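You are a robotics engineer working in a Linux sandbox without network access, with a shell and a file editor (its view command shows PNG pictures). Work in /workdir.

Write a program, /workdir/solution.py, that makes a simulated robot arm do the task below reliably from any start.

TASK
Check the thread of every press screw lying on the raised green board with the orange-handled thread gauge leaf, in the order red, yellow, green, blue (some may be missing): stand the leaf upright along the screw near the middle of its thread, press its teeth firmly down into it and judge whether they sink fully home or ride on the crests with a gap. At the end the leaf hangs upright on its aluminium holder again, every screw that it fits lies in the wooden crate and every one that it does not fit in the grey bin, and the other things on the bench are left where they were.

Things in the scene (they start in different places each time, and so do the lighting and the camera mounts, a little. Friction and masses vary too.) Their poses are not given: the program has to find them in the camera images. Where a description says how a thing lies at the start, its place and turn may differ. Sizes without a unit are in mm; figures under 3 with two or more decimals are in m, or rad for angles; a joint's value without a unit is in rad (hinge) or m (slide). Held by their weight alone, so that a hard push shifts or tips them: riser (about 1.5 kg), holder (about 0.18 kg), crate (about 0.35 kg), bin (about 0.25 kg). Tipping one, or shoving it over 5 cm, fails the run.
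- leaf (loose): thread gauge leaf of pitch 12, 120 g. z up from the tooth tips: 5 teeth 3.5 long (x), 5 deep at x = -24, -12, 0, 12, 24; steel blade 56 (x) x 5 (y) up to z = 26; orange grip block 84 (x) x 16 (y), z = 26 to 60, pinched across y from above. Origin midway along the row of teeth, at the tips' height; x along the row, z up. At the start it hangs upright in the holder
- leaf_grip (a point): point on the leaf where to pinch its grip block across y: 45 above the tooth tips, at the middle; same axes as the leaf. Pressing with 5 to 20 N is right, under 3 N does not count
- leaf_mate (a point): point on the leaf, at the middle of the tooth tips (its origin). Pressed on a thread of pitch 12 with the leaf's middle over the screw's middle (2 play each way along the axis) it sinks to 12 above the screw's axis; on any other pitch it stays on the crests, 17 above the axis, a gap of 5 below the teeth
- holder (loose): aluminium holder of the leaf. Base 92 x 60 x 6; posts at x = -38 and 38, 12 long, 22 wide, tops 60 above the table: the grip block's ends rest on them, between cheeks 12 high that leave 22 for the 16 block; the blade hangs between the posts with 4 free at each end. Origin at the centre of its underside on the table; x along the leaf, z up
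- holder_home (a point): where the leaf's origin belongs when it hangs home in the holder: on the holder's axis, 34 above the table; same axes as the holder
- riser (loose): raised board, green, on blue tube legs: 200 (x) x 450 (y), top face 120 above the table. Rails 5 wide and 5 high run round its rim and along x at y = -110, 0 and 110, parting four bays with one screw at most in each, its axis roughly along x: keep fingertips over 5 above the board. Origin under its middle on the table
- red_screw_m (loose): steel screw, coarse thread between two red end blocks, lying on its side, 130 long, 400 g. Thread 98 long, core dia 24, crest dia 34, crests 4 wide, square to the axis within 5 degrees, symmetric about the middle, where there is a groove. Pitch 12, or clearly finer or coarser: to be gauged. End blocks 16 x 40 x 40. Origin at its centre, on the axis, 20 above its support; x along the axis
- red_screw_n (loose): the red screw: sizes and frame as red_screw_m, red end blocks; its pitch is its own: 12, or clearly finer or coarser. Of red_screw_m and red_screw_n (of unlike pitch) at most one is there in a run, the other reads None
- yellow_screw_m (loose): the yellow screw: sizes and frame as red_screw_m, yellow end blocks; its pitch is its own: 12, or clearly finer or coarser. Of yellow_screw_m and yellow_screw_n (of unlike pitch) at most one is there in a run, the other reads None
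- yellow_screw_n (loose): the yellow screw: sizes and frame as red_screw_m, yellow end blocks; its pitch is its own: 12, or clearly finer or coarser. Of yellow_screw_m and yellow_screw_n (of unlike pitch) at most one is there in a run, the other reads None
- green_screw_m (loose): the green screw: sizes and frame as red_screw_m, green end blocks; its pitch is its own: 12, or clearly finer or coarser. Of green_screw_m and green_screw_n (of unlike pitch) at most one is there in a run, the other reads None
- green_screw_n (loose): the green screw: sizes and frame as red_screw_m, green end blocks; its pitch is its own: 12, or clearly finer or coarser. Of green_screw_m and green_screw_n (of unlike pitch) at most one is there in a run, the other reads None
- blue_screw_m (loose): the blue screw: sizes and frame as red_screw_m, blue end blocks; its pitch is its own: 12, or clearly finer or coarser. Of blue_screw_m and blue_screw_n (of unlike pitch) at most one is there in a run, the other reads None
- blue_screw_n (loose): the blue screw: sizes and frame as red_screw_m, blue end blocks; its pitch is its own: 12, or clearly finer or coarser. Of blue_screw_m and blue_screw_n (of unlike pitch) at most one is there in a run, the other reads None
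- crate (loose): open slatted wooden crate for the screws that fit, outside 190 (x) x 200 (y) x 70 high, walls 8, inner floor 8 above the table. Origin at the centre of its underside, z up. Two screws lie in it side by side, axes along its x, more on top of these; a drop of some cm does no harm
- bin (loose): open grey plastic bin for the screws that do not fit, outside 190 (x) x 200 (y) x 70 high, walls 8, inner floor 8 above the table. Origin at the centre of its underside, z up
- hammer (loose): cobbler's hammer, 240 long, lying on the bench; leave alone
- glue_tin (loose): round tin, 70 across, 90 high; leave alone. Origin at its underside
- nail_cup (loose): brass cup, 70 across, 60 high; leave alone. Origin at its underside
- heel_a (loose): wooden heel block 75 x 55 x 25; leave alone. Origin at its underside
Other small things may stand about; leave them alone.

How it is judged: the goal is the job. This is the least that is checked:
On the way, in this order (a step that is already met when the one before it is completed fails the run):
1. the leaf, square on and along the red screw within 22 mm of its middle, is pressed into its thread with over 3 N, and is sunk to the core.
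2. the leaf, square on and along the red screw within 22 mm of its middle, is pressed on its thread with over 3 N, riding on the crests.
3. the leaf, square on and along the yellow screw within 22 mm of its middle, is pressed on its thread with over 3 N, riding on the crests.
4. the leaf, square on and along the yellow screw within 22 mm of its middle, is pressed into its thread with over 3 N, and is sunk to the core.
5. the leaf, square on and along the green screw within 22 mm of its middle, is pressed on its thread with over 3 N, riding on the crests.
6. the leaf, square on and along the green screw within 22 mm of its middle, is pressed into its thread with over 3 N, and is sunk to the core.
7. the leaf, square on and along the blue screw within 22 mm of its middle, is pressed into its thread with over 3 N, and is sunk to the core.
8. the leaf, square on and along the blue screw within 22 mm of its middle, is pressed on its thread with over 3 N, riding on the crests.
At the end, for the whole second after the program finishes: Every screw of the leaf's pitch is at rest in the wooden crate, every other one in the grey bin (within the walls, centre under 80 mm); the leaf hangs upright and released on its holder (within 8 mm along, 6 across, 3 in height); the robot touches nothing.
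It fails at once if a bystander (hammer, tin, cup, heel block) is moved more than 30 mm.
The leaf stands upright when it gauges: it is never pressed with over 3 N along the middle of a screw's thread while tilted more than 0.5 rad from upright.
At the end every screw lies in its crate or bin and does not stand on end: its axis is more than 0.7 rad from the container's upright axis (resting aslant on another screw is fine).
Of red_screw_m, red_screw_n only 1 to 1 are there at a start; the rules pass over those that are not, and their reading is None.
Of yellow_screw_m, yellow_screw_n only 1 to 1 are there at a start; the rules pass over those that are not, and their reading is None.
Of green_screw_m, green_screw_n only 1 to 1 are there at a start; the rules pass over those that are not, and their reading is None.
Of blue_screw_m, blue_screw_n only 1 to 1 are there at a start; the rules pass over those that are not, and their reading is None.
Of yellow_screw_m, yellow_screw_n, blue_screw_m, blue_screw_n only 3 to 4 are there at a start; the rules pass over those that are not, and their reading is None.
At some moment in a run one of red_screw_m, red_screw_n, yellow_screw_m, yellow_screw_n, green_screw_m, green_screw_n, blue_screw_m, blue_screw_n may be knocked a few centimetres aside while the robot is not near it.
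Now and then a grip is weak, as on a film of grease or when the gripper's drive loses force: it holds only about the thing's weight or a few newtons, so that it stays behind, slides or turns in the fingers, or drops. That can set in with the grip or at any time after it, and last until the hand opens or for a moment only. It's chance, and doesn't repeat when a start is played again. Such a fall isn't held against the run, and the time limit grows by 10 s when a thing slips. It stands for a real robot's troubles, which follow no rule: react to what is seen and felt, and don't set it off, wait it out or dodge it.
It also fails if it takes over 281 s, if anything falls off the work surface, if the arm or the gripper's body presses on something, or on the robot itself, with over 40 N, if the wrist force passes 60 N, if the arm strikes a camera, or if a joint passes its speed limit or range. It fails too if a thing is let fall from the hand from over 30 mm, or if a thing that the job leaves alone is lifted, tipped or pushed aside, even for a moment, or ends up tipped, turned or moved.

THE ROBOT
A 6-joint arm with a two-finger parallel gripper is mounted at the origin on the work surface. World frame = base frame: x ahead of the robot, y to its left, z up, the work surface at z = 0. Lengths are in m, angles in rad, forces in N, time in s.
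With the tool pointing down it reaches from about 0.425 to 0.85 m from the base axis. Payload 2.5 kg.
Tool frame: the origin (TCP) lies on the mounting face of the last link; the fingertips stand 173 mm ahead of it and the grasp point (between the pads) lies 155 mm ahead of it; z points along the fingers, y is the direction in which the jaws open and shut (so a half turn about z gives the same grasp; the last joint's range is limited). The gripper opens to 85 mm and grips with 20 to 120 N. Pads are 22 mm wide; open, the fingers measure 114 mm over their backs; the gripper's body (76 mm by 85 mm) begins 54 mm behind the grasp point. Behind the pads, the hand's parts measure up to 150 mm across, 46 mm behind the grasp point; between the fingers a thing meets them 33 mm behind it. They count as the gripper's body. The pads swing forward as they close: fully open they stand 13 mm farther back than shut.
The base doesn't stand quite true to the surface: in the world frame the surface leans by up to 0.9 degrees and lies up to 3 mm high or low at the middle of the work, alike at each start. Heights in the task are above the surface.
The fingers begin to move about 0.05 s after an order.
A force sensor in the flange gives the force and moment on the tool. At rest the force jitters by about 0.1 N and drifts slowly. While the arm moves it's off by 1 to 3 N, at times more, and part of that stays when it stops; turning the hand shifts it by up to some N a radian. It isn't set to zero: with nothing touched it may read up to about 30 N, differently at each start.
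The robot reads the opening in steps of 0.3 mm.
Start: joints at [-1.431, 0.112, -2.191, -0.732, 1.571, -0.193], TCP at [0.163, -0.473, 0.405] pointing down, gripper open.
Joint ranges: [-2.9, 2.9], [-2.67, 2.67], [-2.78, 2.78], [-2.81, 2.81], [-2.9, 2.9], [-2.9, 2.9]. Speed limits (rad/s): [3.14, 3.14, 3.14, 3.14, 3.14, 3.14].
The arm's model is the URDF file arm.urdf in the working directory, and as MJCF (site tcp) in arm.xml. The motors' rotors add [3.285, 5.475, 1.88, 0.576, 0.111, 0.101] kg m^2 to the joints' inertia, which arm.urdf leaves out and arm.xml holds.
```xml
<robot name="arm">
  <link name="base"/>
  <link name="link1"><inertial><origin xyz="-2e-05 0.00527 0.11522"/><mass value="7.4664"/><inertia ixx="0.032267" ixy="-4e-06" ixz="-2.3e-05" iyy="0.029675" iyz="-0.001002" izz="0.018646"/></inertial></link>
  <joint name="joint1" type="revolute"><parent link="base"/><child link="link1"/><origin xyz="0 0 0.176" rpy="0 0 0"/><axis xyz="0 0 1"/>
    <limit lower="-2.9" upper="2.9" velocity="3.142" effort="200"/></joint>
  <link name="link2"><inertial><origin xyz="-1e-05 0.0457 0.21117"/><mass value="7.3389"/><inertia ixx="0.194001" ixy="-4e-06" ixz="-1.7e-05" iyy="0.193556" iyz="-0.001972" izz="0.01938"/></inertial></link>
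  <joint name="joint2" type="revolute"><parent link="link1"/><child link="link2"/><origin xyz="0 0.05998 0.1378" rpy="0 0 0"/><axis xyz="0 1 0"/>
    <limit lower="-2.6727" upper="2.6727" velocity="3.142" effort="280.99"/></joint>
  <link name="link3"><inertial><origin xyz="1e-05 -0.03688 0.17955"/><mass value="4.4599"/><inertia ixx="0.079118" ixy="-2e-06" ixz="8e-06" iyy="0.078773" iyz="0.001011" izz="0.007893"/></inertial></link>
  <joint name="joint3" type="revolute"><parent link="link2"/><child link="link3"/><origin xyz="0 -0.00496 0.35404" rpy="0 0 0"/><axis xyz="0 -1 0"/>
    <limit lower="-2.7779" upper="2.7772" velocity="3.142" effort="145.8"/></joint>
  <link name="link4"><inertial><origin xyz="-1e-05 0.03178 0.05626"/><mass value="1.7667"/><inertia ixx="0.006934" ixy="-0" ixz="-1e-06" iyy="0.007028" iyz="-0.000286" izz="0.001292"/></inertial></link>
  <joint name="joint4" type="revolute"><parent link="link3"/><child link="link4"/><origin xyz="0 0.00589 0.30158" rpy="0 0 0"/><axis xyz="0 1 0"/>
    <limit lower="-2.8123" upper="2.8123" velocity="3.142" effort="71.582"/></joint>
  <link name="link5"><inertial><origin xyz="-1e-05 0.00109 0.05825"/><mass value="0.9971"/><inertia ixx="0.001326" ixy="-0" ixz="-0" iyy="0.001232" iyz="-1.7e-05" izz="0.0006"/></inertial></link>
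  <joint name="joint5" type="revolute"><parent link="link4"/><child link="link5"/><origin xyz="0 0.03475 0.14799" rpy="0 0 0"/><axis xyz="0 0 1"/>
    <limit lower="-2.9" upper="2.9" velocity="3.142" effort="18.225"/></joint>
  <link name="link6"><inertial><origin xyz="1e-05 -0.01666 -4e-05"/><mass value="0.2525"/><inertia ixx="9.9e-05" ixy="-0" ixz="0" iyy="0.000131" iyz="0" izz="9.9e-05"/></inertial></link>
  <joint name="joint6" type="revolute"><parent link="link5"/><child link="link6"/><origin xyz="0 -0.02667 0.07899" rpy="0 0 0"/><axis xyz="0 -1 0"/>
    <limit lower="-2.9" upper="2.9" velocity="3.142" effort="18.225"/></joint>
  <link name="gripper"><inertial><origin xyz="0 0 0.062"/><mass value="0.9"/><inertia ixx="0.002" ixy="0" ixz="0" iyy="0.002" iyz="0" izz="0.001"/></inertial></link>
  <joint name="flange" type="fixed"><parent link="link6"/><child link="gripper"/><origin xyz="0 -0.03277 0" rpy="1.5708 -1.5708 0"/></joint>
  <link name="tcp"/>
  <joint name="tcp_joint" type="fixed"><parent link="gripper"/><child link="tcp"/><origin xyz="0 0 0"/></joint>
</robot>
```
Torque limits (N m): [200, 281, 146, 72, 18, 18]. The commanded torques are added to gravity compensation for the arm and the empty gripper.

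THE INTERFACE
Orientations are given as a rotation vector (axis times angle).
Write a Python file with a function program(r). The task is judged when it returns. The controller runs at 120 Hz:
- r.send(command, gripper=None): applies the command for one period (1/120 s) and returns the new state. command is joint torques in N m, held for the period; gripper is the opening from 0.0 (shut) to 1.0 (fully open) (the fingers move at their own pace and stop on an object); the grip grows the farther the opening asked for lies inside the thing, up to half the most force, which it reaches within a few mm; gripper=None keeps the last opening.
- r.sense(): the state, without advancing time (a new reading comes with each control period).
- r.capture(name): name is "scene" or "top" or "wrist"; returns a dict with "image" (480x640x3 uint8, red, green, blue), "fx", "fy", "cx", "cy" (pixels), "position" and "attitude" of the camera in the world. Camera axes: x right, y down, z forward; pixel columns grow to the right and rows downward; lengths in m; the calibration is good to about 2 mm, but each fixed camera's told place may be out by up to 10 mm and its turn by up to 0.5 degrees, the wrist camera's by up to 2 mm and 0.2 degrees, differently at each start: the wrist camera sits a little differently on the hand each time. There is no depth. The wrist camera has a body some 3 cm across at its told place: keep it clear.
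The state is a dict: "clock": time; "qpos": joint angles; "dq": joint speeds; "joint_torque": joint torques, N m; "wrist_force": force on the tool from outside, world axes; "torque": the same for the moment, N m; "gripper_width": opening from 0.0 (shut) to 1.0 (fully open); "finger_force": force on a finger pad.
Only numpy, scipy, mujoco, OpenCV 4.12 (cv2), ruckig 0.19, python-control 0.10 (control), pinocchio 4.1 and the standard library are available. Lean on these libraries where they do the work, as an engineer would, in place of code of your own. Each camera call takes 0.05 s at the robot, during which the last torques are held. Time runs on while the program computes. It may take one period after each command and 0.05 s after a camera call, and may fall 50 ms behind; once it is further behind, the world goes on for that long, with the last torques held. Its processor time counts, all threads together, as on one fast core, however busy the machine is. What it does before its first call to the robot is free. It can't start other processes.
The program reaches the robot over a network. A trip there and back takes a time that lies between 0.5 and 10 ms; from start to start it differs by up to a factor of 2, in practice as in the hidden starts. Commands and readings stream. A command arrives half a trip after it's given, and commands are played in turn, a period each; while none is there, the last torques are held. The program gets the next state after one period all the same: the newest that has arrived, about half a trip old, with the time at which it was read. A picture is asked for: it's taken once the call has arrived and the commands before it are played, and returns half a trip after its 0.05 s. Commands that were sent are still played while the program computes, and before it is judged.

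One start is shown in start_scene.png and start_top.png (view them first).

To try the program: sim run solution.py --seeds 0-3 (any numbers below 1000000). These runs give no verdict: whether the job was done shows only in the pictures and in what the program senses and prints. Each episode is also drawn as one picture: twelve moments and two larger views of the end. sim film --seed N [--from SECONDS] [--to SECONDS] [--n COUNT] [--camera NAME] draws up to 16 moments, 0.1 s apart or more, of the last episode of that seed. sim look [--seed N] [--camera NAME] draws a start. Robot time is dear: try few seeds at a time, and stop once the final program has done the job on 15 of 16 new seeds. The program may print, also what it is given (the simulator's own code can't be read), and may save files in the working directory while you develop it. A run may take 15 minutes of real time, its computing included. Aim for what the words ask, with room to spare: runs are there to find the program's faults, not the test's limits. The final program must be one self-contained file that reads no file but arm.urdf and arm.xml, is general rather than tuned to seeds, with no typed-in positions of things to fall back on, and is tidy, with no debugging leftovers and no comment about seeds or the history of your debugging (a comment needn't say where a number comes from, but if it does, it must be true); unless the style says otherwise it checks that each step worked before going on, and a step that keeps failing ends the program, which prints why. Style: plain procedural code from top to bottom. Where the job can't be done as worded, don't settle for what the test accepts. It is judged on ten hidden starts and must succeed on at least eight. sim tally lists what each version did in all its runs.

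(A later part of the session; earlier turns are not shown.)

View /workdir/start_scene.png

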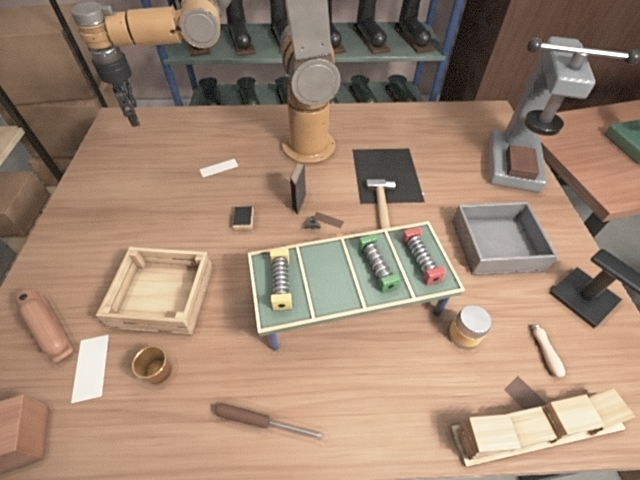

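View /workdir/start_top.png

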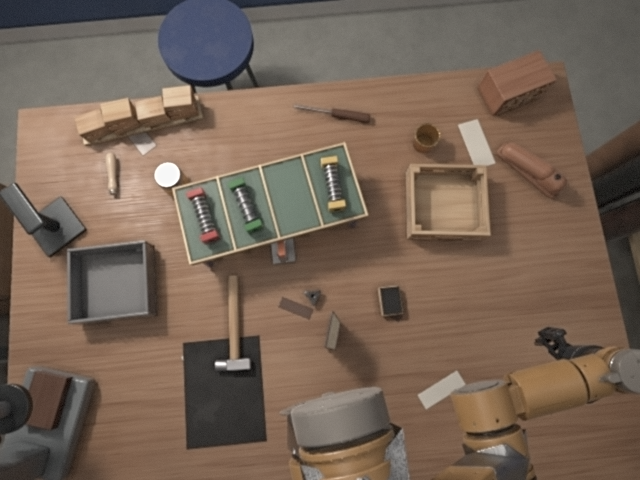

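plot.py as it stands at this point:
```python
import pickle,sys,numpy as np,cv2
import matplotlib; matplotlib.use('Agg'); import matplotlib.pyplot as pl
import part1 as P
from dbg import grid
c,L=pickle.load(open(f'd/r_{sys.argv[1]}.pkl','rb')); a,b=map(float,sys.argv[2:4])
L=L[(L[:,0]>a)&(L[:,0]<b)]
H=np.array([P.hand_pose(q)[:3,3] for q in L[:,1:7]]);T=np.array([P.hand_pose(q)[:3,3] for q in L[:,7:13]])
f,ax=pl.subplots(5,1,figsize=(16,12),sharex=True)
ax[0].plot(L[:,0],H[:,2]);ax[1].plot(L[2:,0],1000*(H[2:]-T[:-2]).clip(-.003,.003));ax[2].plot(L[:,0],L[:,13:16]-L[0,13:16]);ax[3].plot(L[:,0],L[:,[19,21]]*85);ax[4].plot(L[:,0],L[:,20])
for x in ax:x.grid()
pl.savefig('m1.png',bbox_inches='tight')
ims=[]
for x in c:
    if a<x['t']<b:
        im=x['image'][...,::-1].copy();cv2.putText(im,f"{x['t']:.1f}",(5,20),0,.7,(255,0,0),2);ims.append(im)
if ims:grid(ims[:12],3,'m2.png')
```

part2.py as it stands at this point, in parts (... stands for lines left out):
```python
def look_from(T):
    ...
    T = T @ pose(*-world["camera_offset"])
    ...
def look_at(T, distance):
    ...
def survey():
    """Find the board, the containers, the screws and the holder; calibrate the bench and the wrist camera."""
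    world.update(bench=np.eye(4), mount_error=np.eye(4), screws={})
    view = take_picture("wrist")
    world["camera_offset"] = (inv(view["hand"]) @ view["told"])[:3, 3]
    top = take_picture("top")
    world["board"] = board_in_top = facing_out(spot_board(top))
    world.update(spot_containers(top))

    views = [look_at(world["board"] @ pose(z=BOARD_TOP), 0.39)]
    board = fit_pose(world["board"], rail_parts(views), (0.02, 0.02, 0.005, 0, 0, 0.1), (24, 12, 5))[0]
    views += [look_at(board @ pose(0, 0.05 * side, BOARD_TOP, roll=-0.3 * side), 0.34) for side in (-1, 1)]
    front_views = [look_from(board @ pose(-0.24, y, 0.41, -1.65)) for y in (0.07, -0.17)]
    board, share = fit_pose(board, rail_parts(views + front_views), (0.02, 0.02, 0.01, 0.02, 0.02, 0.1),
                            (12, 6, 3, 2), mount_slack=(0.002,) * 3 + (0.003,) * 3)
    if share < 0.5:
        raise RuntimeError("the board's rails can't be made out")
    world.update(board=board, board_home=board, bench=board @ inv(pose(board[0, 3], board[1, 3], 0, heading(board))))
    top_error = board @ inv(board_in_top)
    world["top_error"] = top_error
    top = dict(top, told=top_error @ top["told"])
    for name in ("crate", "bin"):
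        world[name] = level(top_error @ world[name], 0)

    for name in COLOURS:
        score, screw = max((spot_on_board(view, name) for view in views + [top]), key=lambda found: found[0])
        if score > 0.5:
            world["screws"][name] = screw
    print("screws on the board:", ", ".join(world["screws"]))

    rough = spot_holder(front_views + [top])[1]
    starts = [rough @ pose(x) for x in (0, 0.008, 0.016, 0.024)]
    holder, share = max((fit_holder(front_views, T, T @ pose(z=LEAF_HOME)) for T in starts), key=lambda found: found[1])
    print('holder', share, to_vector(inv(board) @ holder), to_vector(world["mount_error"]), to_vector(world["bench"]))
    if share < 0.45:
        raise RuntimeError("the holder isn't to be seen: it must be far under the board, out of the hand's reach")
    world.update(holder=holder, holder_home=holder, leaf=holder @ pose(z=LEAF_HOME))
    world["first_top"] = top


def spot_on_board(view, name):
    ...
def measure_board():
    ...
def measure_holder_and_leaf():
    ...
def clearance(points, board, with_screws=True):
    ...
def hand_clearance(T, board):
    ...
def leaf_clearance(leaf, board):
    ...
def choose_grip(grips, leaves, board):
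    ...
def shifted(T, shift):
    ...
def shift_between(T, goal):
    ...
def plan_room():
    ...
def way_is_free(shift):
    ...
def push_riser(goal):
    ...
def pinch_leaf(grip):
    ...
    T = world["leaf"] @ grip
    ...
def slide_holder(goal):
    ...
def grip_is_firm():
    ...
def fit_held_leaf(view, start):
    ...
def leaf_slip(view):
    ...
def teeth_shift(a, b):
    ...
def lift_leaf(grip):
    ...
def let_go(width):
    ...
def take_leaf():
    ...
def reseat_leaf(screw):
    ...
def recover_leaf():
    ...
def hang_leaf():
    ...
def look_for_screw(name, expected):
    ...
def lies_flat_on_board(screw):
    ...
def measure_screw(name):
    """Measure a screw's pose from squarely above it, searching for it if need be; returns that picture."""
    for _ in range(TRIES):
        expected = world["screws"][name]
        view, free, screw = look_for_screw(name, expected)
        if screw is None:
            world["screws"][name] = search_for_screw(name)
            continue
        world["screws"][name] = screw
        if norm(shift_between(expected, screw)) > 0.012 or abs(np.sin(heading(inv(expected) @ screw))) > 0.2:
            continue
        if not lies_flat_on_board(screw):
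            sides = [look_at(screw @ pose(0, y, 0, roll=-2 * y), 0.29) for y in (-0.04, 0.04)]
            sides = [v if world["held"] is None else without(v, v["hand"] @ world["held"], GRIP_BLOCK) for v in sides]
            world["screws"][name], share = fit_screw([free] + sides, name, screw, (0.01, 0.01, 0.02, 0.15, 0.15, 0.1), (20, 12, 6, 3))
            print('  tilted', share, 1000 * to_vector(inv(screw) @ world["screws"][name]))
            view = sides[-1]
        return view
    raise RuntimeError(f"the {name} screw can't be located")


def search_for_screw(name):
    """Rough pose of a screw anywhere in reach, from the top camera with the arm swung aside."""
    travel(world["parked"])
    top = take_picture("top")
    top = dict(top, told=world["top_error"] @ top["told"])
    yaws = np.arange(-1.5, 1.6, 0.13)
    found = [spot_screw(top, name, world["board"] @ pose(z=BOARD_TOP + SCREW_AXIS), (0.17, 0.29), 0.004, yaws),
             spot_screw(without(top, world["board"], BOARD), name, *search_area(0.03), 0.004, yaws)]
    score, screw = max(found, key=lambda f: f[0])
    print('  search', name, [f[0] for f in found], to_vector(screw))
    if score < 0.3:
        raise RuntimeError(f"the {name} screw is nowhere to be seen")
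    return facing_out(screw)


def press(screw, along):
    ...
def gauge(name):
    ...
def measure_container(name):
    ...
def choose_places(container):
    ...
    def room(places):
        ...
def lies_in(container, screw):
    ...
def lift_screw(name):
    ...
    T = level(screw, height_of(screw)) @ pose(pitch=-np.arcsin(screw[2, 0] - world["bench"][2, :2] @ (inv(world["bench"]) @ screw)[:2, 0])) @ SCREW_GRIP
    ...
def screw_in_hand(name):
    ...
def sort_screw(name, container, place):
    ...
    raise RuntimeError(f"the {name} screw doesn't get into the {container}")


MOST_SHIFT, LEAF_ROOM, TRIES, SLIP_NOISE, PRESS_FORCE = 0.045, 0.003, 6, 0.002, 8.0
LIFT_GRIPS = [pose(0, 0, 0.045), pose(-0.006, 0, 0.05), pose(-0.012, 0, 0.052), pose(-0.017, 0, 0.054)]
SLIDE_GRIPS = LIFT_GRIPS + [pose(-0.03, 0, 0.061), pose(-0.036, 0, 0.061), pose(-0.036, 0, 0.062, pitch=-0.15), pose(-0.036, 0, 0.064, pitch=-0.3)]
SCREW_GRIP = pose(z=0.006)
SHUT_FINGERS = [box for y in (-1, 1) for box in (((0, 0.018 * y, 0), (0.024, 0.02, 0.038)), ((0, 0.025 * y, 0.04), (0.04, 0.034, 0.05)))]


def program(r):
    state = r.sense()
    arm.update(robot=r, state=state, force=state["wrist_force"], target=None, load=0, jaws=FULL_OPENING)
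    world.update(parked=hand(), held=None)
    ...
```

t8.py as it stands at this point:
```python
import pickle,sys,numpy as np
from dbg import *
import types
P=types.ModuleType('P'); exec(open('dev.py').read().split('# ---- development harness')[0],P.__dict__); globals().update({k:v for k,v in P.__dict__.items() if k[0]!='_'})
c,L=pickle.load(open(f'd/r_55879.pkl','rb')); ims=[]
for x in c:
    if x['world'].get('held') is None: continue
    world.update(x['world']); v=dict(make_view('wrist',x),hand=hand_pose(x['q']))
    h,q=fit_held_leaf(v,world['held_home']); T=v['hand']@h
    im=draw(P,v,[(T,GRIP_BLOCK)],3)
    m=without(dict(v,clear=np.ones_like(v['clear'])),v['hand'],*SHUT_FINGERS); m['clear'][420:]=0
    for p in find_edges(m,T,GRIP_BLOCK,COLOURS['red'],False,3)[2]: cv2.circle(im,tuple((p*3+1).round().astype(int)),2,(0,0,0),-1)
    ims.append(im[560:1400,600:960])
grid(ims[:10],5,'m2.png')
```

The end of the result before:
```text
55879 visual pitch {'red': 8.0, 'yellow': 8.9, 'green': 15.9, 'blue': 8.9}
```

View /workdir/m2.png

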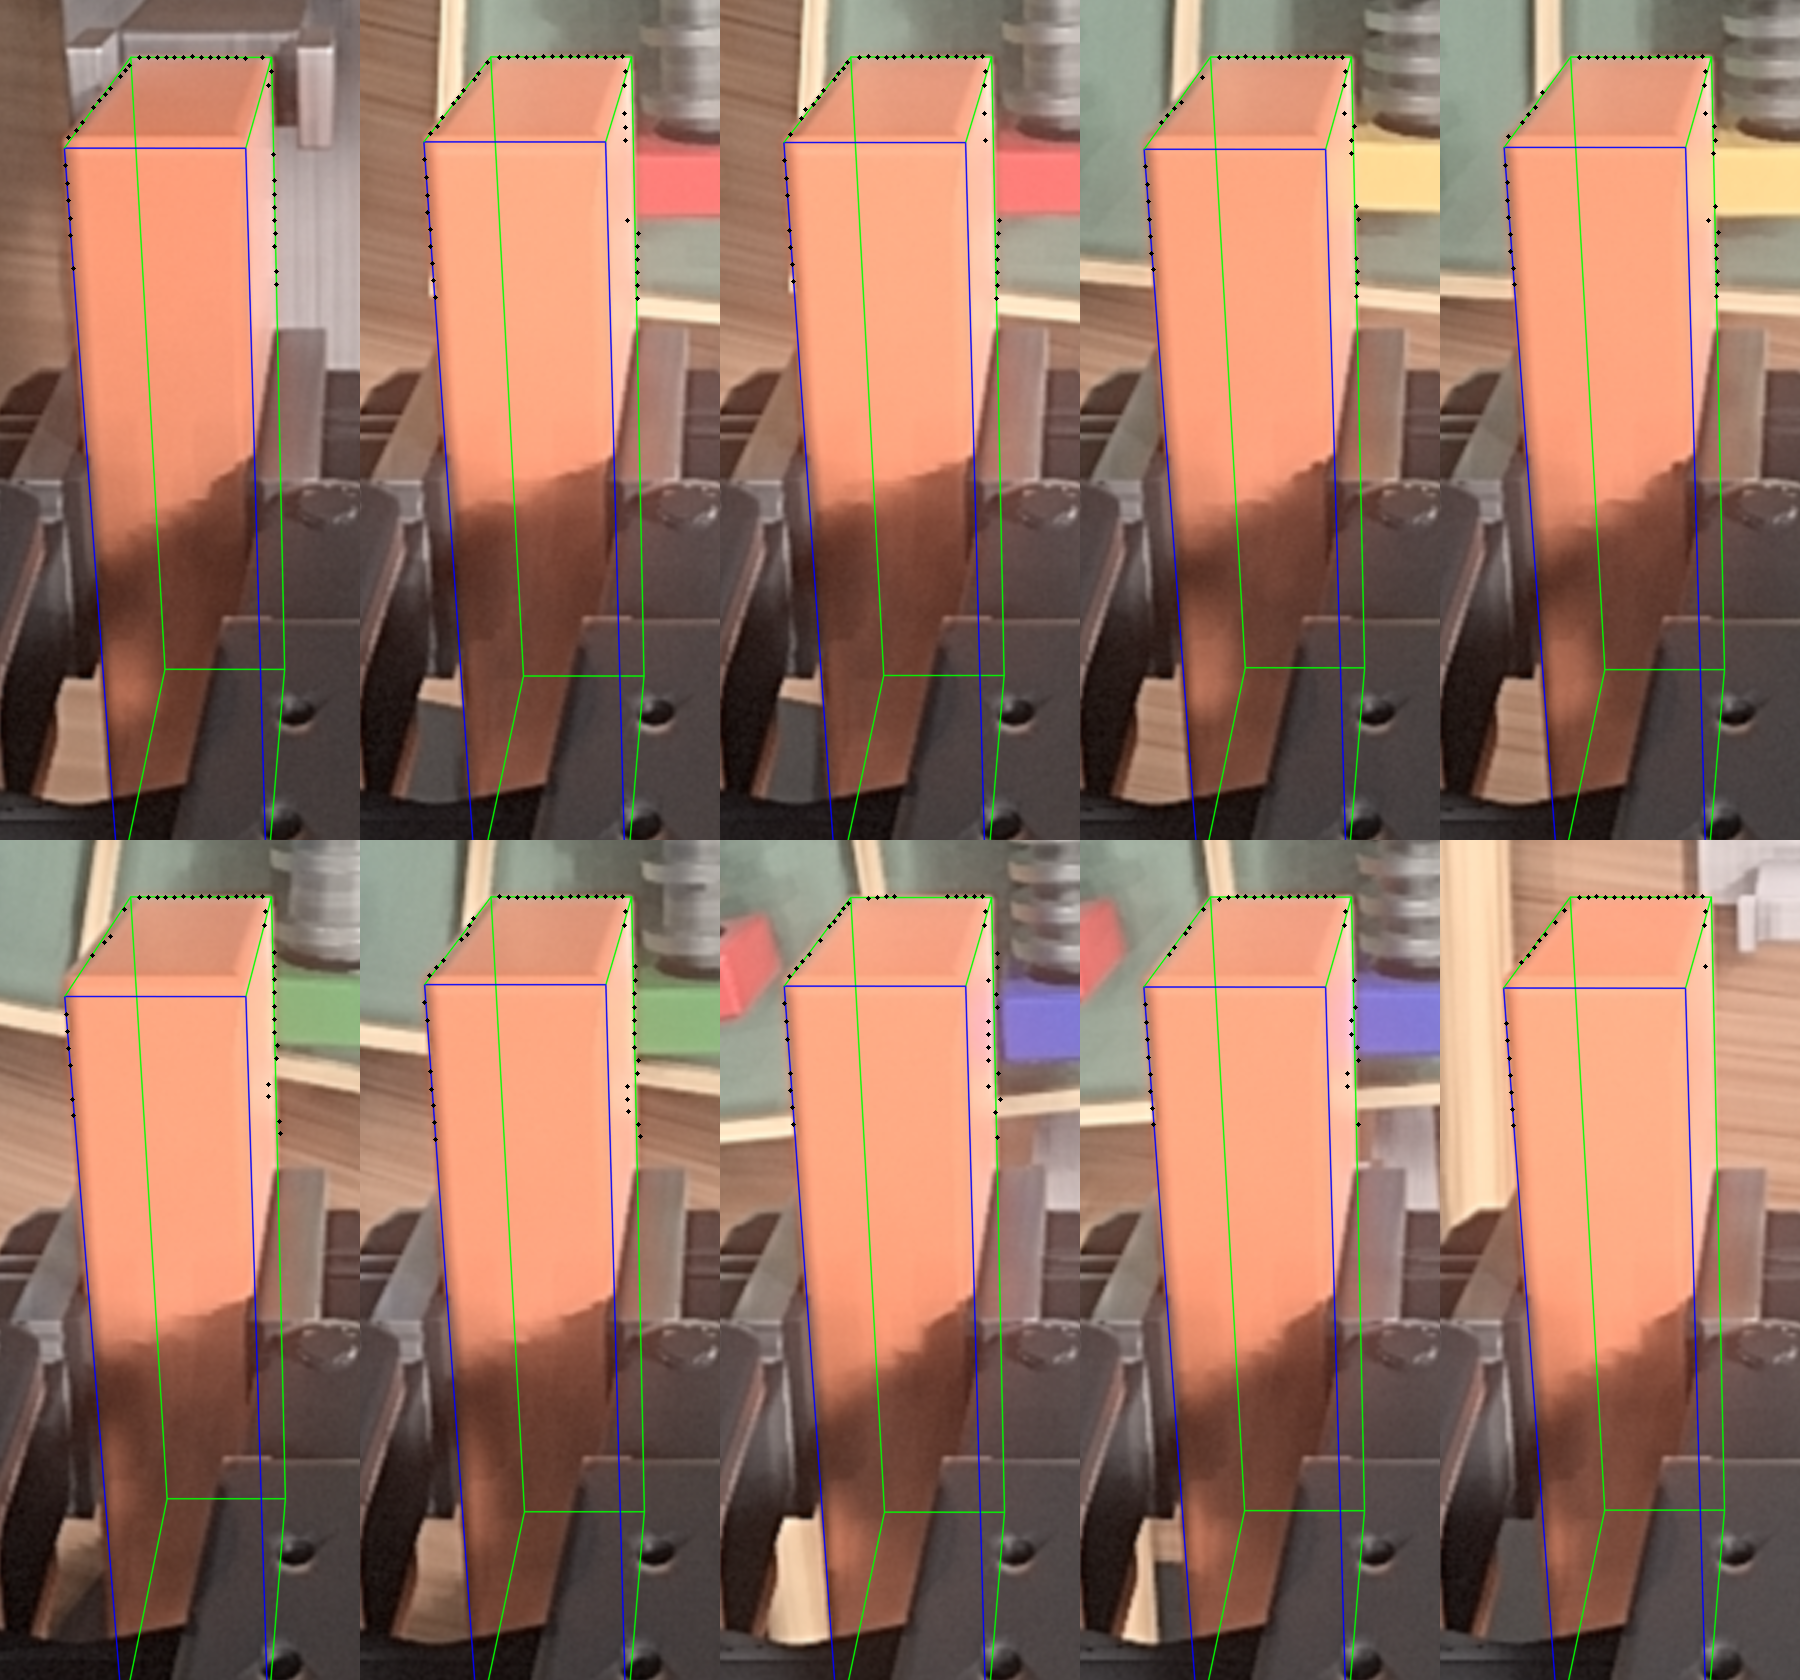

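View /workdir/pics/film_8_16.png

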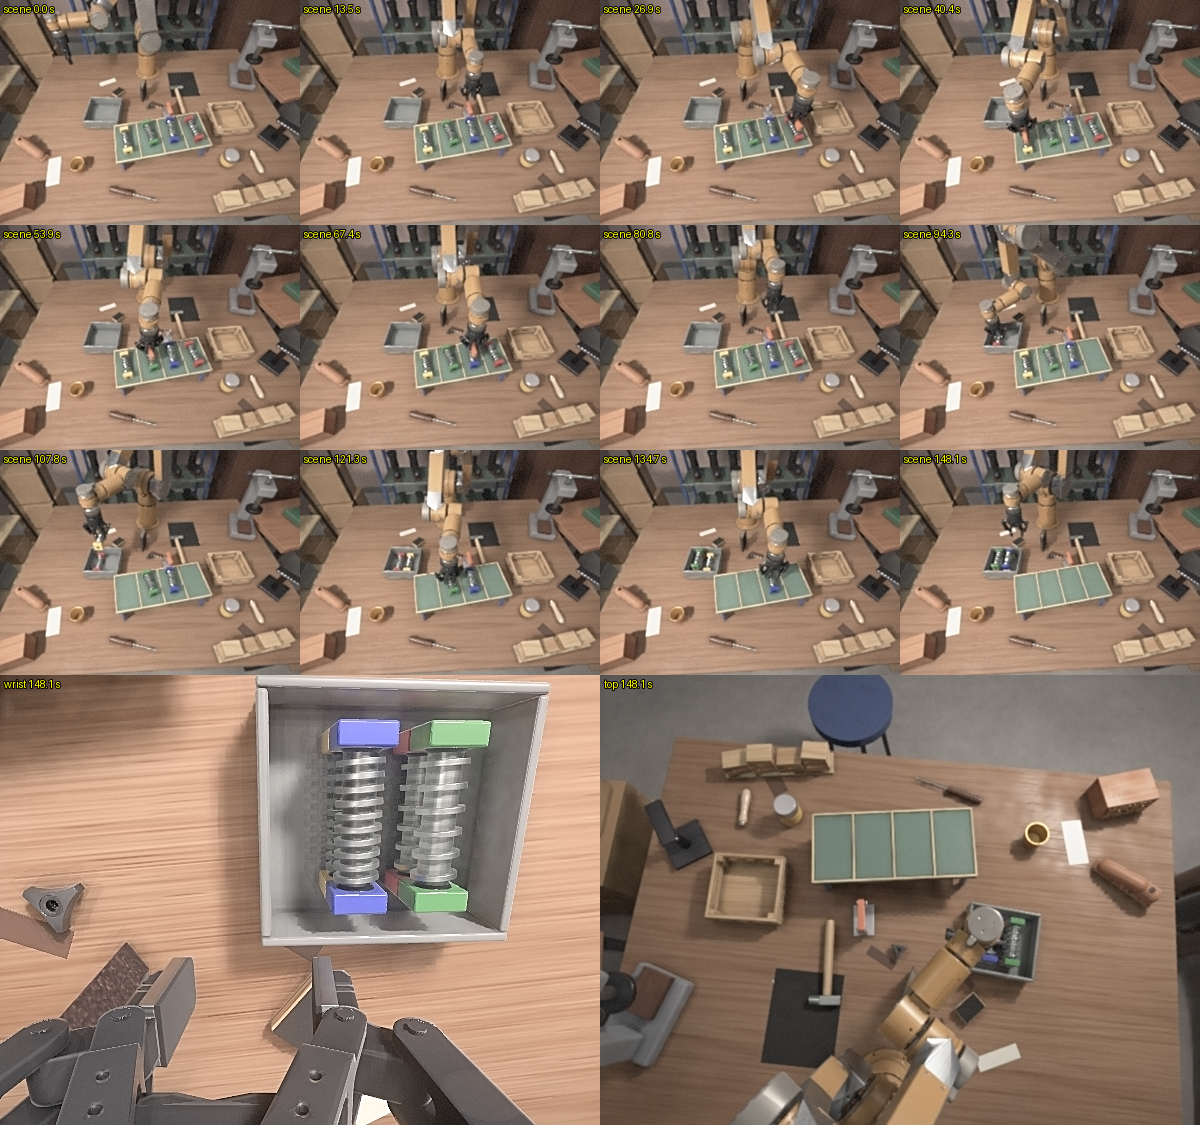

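```bash
cd /workdir; python3 - <<'E'
s=open('part2.py').read()
s=s.replace("SHUT_FINGERS = [box for y in (-1, 1) for box in (((0, 0.018 * y, 0), (0.024, 0.02, 0.038)), ((0, 0.025 * y, 0.04), (0.04, 0.034, 0.05)))]","NEAR_FINGER = [((0, -0.018, 0), (0.024, 0.020, 0.038)), ((0, -0.025, 0.040), (0.040, 0.034, 0.050))]").replace("SHUT_FINGERS","NEAR_FINGER")
s=s.replace('''        if not lies_flat_on_board(screw):
''','''        if not lies_flat_on_board(screw) and teeth_shift(expected, screw) > 0.003:
''')
open('part2.py','w').write(s)
E
cat part1.py part2.py harness.py > dev.py; cat > t9.py <<'E'
exec(open('t8.py').read().split('for x in c')[0])
for x in c:
    if x['world'].get('held') is None: continue
    world.update(x['world']); v=dict(make_view('wrist',x),hand=hand_pose(x['q']))
    h,q=fit_held_leaf(v,world['held_home']); print(round(q,2),(1000*to_vector(inv(world['held_home'])@h))[[0,2,4]].round(1))
E
python3 t9.py; (sim run dev.py --seeds 4 > o4.txt & sim run dev.py --seeds 11 > o11.txt; wait); cat o4.txt o11.txt
```

```text
0.72 [  1.6  -0.7 -29. ]
0.64 [  1.3   0.1 -13.5]
0.62 [  1.4  -0.  -19.3]
0.63 [  2.1  -1.1 -45.3]
0.67 [  2.   -0.9 -41.3]
0.67 [  2.2  -1.2 -47.4]
0.7 [  1.6  -0.7 -27.9]
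0.72 [  1.8  -0.6 -34.5]
0.62 [  2.3  -0.8 -47.9]
0.62 [  1.8  -0.4 -32.9]
0.77 [  1.5  -0.7 -26.9]
seed 4: ran (85.15 s, 2.58 s of it while the program computed)
  peaks (forces smoothed over 0.04 s; joint_speed as a share of its limit): {'wrist_N': 10.88, 'joint_speed': 0.58}
  printed:
       8.7 screws on the board: red, green, blue
       8.7 holder 0.7831325301204819 [-0.0976  0.0657 -0.      0.     -0.     -0.0218] [ 0.0007  0.0001 -0.0003  0.0003 -0.0006  0.0009] [ 0.0001 -0.      0.0042  0.0042  0.0129 -0.    ]
       8.7 plan [ 0.015  -0.0012] [-0.0359  0.0028]
      14.4   push True [-7.0401  0.8302  3.8033]
      17.0   board moved [ 0.0149 -0.0003  0.      0.     -0.      0.002 ]
      18.5   holder/leaf 0.7857142857142857 0.875 [-0.0008  0.0003  0.      0.     -0.      0.0033] [ 0.0002 -0.      0.034   0.      0.     -0.0073]
      22.5   pinch 0.01433056206088993 62.74599552154541
      24.7   slide True [-0.1648  0.1086 -5.1478]
      27.4   holder/leaf 0.875 0.8205128205128205 [ 0.0001 -0.0021  0.      0.      0.      0.0032] [-0.0015  0.0023  0.034   0.     -0.     -0.0066]
      31.4   pinch 0.01526516393442623 60.3578245639801
      32.2   slide True [-0.2054 -0.6395 -2.3839]
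      35.0   holder/leaf 0.8229166666666666 0.717948717948718 [ 0.0005 -0.0002  0.     -0.     -0.      0.0031] [0.0007 0.0004 0.034  0.     0.     0.0034]
      35.4   holder/leaf 0.8125 0.8205128205128205 [ 0.0001 -0.      0.      0.      0.      0.001 ] [ 0.0007  0.0005  0.034  -0.     -0.      0.0037]
      39.5   pinch 0.01526516393442623 60.52413582801819
      39.7   bias [ 5.6381  0.      2.0112  0.     21.9811  0.    ]
      40.5   held 0.56 [ 3.4361 -0.      0.1607 -0.     -8.7312 -0.    ] 3.5 0.01526516393442623 60.24271845817566
      41.3 the grip on the leaf is poor; taking hold again
      43.7   holder/leaf 0.8541666666666666 0.7478260869565218 [-0.0002 -0.0001  0.     -0.      0.     -0.0006] [-0.0025  0.0007  0.034   0.     -0.      0.0105]
      47.7   pinch 0.01526516393442623 60.47926068305969
      47.9   bias [-0.1723  0.      2.1805 -0.     17.3428 -0.    ]
      48.7   held 0.57 [ 2.3275  0.      0.7122 -0.     14.3299 -0.    ] 2.6 0.01526516393442623 60.15893340110779
      49.5 the grip on the leaf is poor; taking hold again
      51.8   holder/leaf 0.8125 0.8608695652173913 [ 0.      0.0001 -0.      0.      0.     -0.0002] [-0.004   0.0004  0.034   0.      0.      0.0071]
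      55.8   pinch 0.01526516393442623 60.476564168930054
      56.0   bias [-3.3181  0.      2.0685  0.     18.7176 -0.    ]
      56.8   held 0.54 [ 2.1784  0.      0.4351 -0.      4.1467 -0.    ] 2.2 0.01526516393442623 60.186206102371216
      57.7 the grip on the leaf is poor; taking hold again
      60.0   holder/leaf 0.845360824742268 0.7391304347826086 [-0.0003 -0.0001  0.      0.      0.      0.0002] [-0.0055  0.0005  0.034   0.     -0.     -0.0049]
      64.1   pinch 0.01526516393442623 59.821709990501404
      64.3   bias [-6.8999  0.      1.7789 -0.     24.14   -0.    ]
      65.0   held 0.57 [ 2.0962  0.      0.4561  0.     -0.1799 -0.    ] 2.1 0.01526516393442623 59.54688012599945
      65.9 the grip on the leaf is poor; taking hold again
      68.2   holder/leaf 0.8315789473684211 0.7217391304347827 [-0.0015  0.      0.      0.     -0.      0.0004] [-0.0053  0.0005  0.034   0.      0.      0.0052]
      72.3   pinch 0.01526516393442623 60.00288963317871
      72.5   bias [-1.2166 -0.      1.9458  0.     12.9005 -0.    ]
      73.2   held 0.58 [ 9.4571  0.      0.4323  0.     -2.7577 -0.    ] 9.5 0.01526516393442623 59.70406115055084
      74.3 the grip on the leaf is poor; taking hold again
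      76.6   holder/leaf 0.6458333333333334 0.6434782608695652 [-0.      0.0001  0.      0.      0.      0.0066] [-0.0053  0.0007  0.034   0.     -0.     -0.0063]
      80.6   pinch 0.01526516393442623 59.6590930223465
      80.8   bias [ 0.0119  0.      2.1381 -0.     31.0625 -0.    ]
      81.6   held 0.73 [-6.5094 -0.      0.5014  0.      5.384  -0.    ] 6.5 0.01526516393442623 59.5251989364624
      82.4 the grip on the leaf is poor; taking hold again
    Traceback (most recent call last):
      File "/workdir/dev.py", line 1135, in program
        _program(_R(r))
        ~~~~~~~~^^^^^^^
      File "/workdir/dev.py", line 1099, in program
        take_leaf()
        ~~~~~~~~~^^
      File "/workdir/dev.py", line 840, in take_leaf
        raise RuntimeError("the fingers keep losing the leaf")
    RuntimeError: the fingers keep losing the leaf
    
      83.8 tag 49674
seed 4 drawn, picture: /workdir/pics/film_10_4.png
1 run
seed 11: ran (11.17 s, 1.41 s of it while the program computed)
  peaks (forces smoothed over 0.04 s; joint_speed as a share of its limit): {'wrist_N': 1.82, 'joint_speed': 0.58}
  printed:
       8.9 screws on the board: red, yellow, green, blue
       8.9 holder 0.06153846153846154 [-0.343   0.2123  0.      0.      0.     -0.9873] [-0.0001 -0.0014  0.0002  0.0011 -0.0018  0.0002] [ 0.     -0.      0.0035  0.0007  0.0119 -0.    ]
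    Traceback (most recent call last):
      File "/workdir/dev.py", line 1135, in program
        _program(_R(r))
        ~~~~~~~~^^^^^^^
      File "/workdir/dev.py", line 1093, in program
        survey()
        ~~~~~~^^
      File "/workdir/dev.py", line 607, in survey
        raise RuntimeError("the holder isn't to be seen: it must be far under the board, out of the hand's reach")
    RuntimeError: the holder isn't to be seen: it must be far under the board, out of the hand's reach
    
       8.9 tag 54199
seed 11 drawn, picture: /workdir/pics/film_9_11.png
1 run
```

```bash
cd /workdir; sed -i 's/r_55879.pkl/r_{sys.argv[1]}.pkl/' t8.py; sed -i 's/SHUT_FINGERS/NEAR_FINGER/' t8.py; python3 t8.py 49674; cp m2.png m3.png; python3 plot.py 54199 0 20
```

View /workdir/m3.png

View /workdir/m2.png

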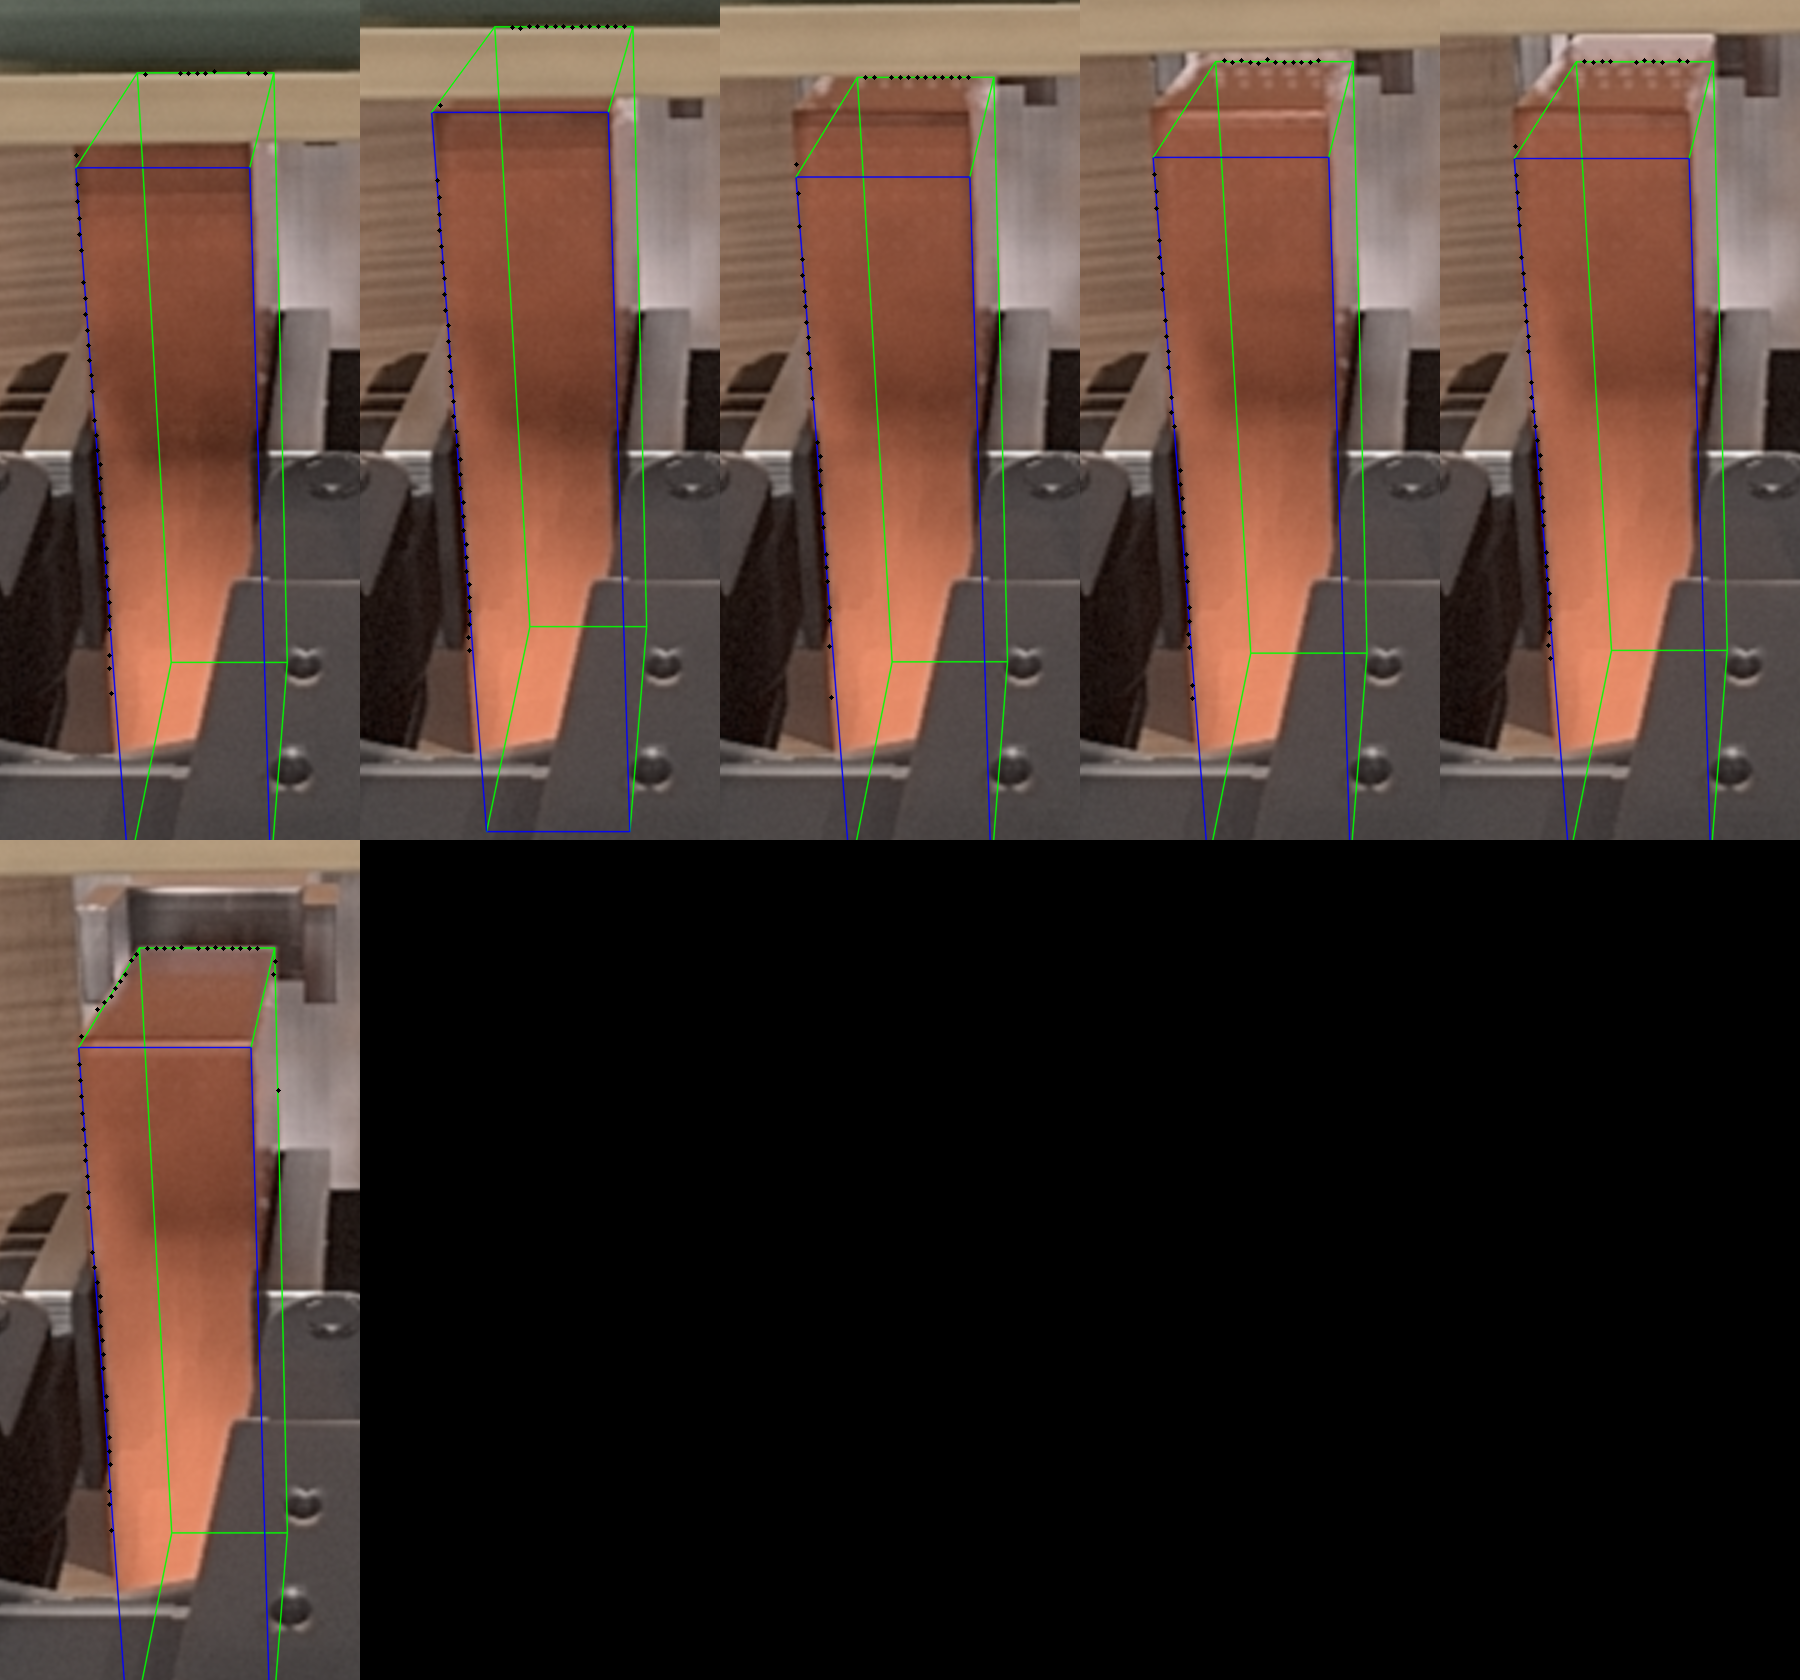

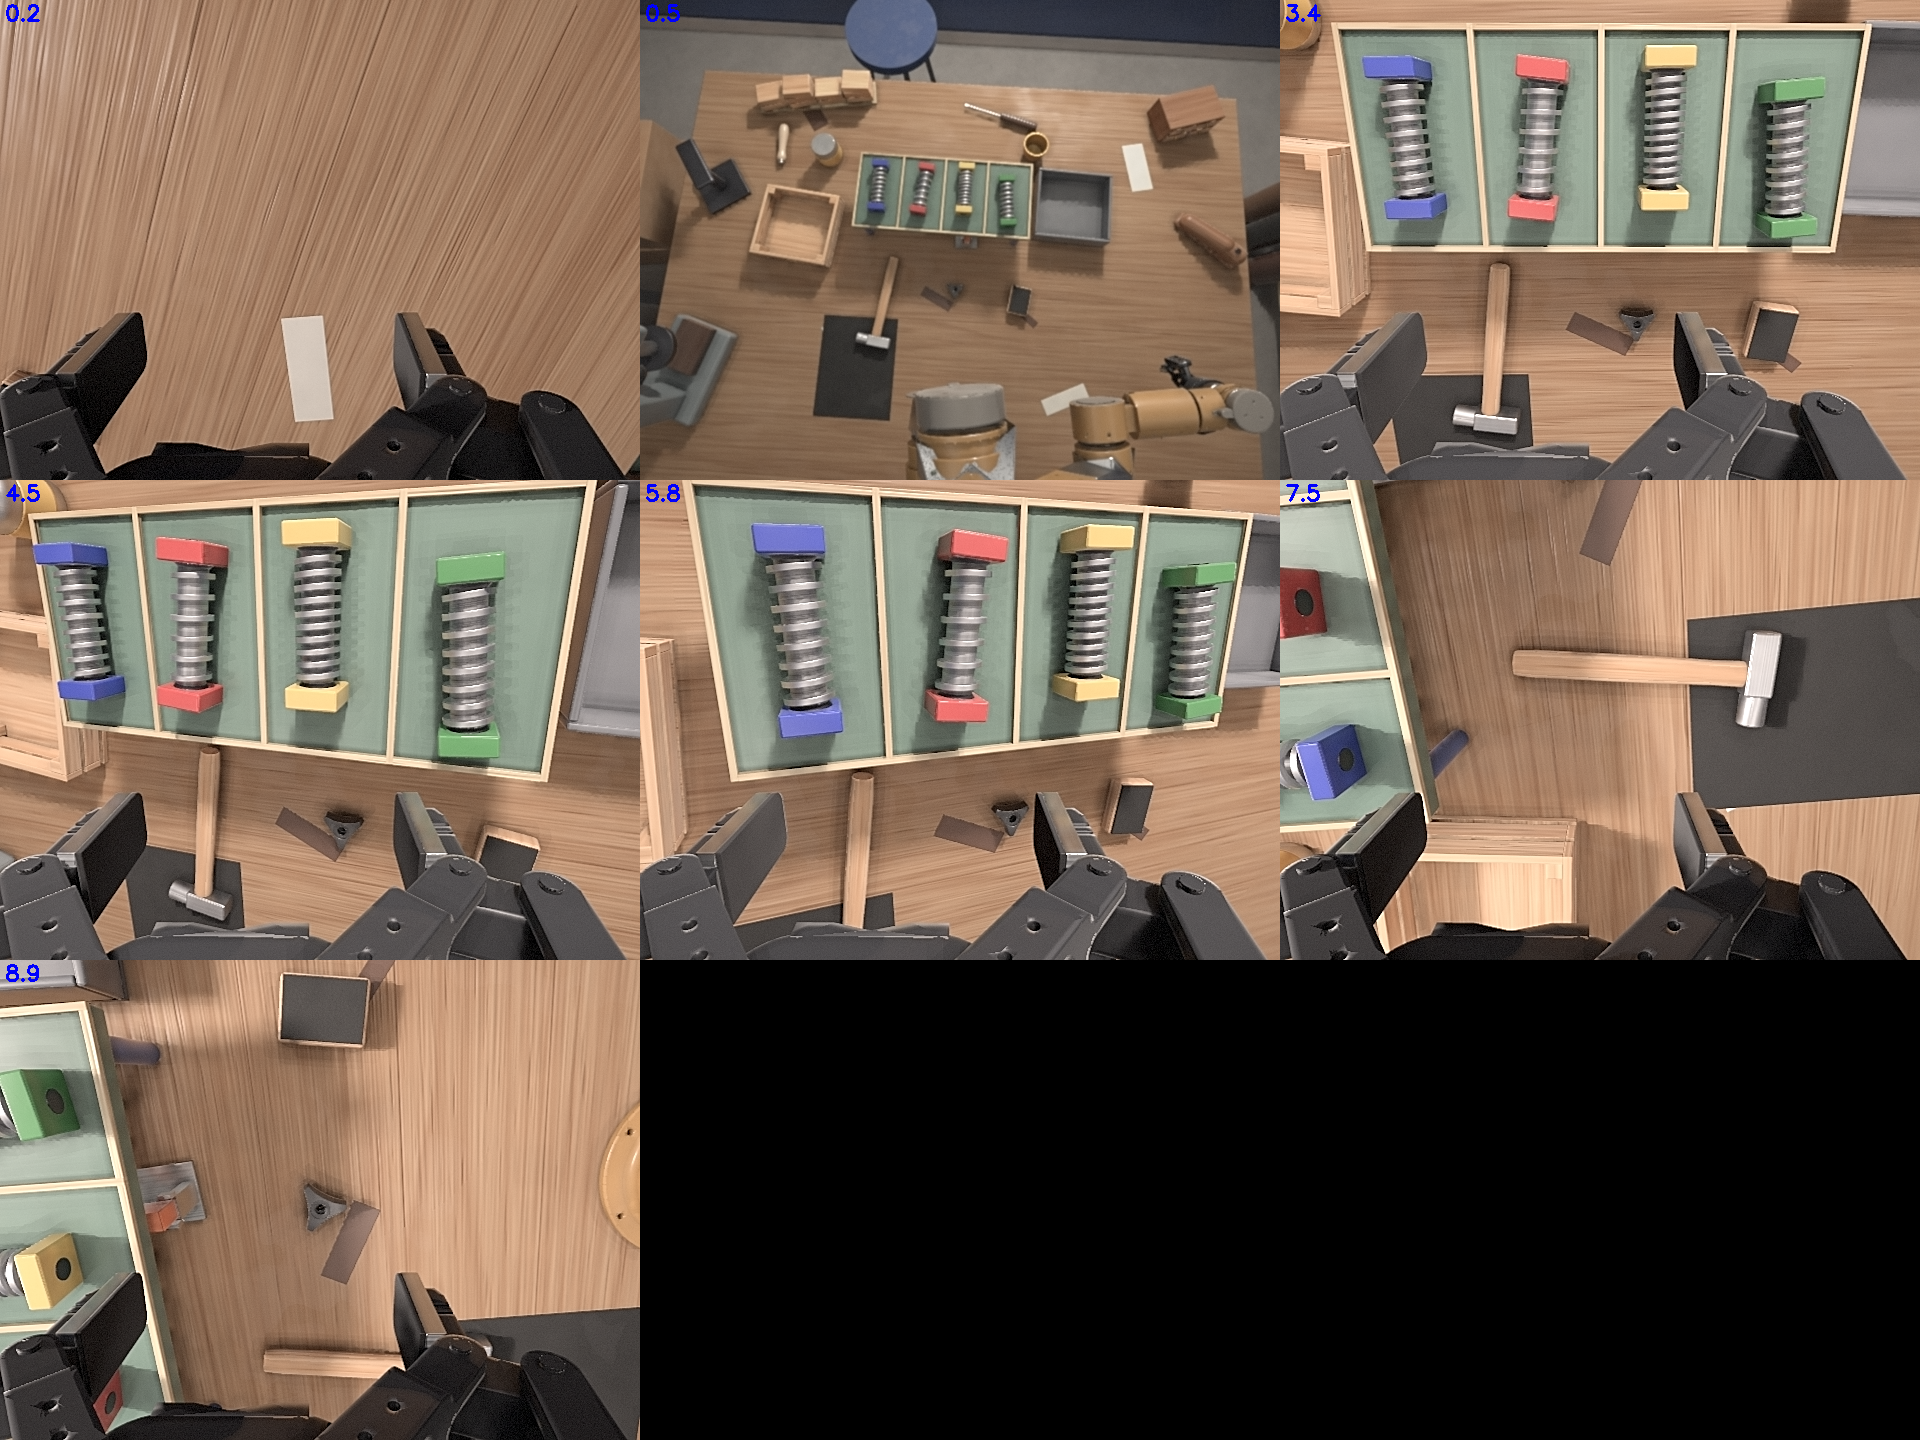

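```bash
cd /workdir; python3 - <<'E'
s=open('part2.py').read()
s=s.replace('''    top = take_picture("top")
    world["board"] = board_in_top''','''    top, scene = take_picture("top"), take_picture("scene")
    world["board"] = board_in_top''')
open('part2.py','w').write(s)
open('surv.py','w').write(open('part1.py').read()+s.replace("    survey()\n","    survey()\n    return\n")+open('harness.py').read())
E
for p in "10 19 20" "30 52 55" "26 6 44"; do (for s in $p; do sim run surv.py --seeds $s; done > "o_${p// /_}.txt") & done; wait; cat o_*_*.txt | grep -E "^seed.*ran|holder [0-9]|tag"
```

```text
seed 10: ran (11.07 s, 1.27 s of it while the program computed)
       9.0 holder 0.918918918918919 [-0.2633  0.2687 -0.      0.      0.     -0.195 ] [ 0.0017 -0.0012  0.      0.0005  0.0009  0.0009] [ 0.      0.      0.0034  0.0028  0.0116 -0.    ]
       9.0 tag 86571
seed 19: ran (11.77 s, 1.57 s of it while the program computed)
       9.5 holder 0.54 [-0.3533  0.1012  0.      0.     -0.     -1.2227] [ 0.0013 -0.0005  0.0011 -0.0006  0.001  -0.0006] [ 0.     -0.      0.0032  0.0006  0.0109  0.    ]
       9.5 tag 84277
seed 20: ran (11.37 s, 1.48 s of it while the program computed)
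       9.0 holder 0.6521739130434783 [-0.043  -0.052   0.     -0.      0.      0.3754] [ 0.0004 -0.0006  0.0019  0.001   0.0006  0.0008] [ 0.     -0.      0.004   0.0029  0.0127  0.    ]
       9.0 tag 81876
seed 26: ran (11.47 s, 1.4 s of it while the program computed)
       9.1 holder 0.10204081632653061 [-0.339   0.2344 -0.     -0.     -0.     -1.035 ] [ 0.0009 -0.0018  0.0013  0.001   0.0012 -0.0007] [ 0.     -0.      0.0039  0.0024  0.0124 -0.    ]
       9.1 tag 82235
seed 6: ran (10.63 s, 1.08 s of it while the program computed)
       8.5 holder 0.0 [-0.054  0.288  0.     0.    -0.     0.05 ] [-0.0001 -0.0009  0.0023  0.0004  0.0003  0.0009] [ 0.      0.      0.0039  0.0033  0.0121 -0.    ]
       8.5 tag 85195
seed 44: ran (11.57 s, 1.42 s of it while the program computed)
       9.2 holder 0.8829787234042553 [-0.1218  0.0943  0.     -0.      0.      0.1007] [ 0.0016 -0.0011  0.0022  0.0013 -0.0001  0.0003] [ 0.      0.      0.0043  0.0012  0.0129 -0.    ]
       9.2 tag 79246
seed 30: ran (11.48 s, 1.32 s of it while the program computed)
       9.3 holder 0.6730769230769231 [-0.0775 -0.0752 -0.     -0.     -0.      0.286 ] [ 0.0004 -0.001   0.0003 -0.0005  0.0012  0.0009] [ 0.     -0.      0.0035  0.0022  0.0119 -0.    ]
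       9.3 tag 61528
seed 52: ran (11.47 s, 1.38 s of it while the program computed)
       9.2 holder 0.8809523809523809 [-0.0497 -0.0674 -0.     -0.      0.      0.5552] [ 0.0005 -0.0011 -0.0007  0.0011  0.0008  0.0003] [ 0.     -0.      0.0042  0.003   0.0129  0.    ]
       9.2 tag 92511
seed 55: ran (11.36 s, 1.29 s of it while the program computed)
       9.2 holder 0.6212121212121212 [-0.0586 -0.0248 -0.     -0.      0.      0.5955] [-0.0004  0.0012  0.0026 -0.001  -0.0001  0.0009] [ 0.     -0.      0.004   0.0017  0.0126  0.    ]
       9.2 tag 61580
```

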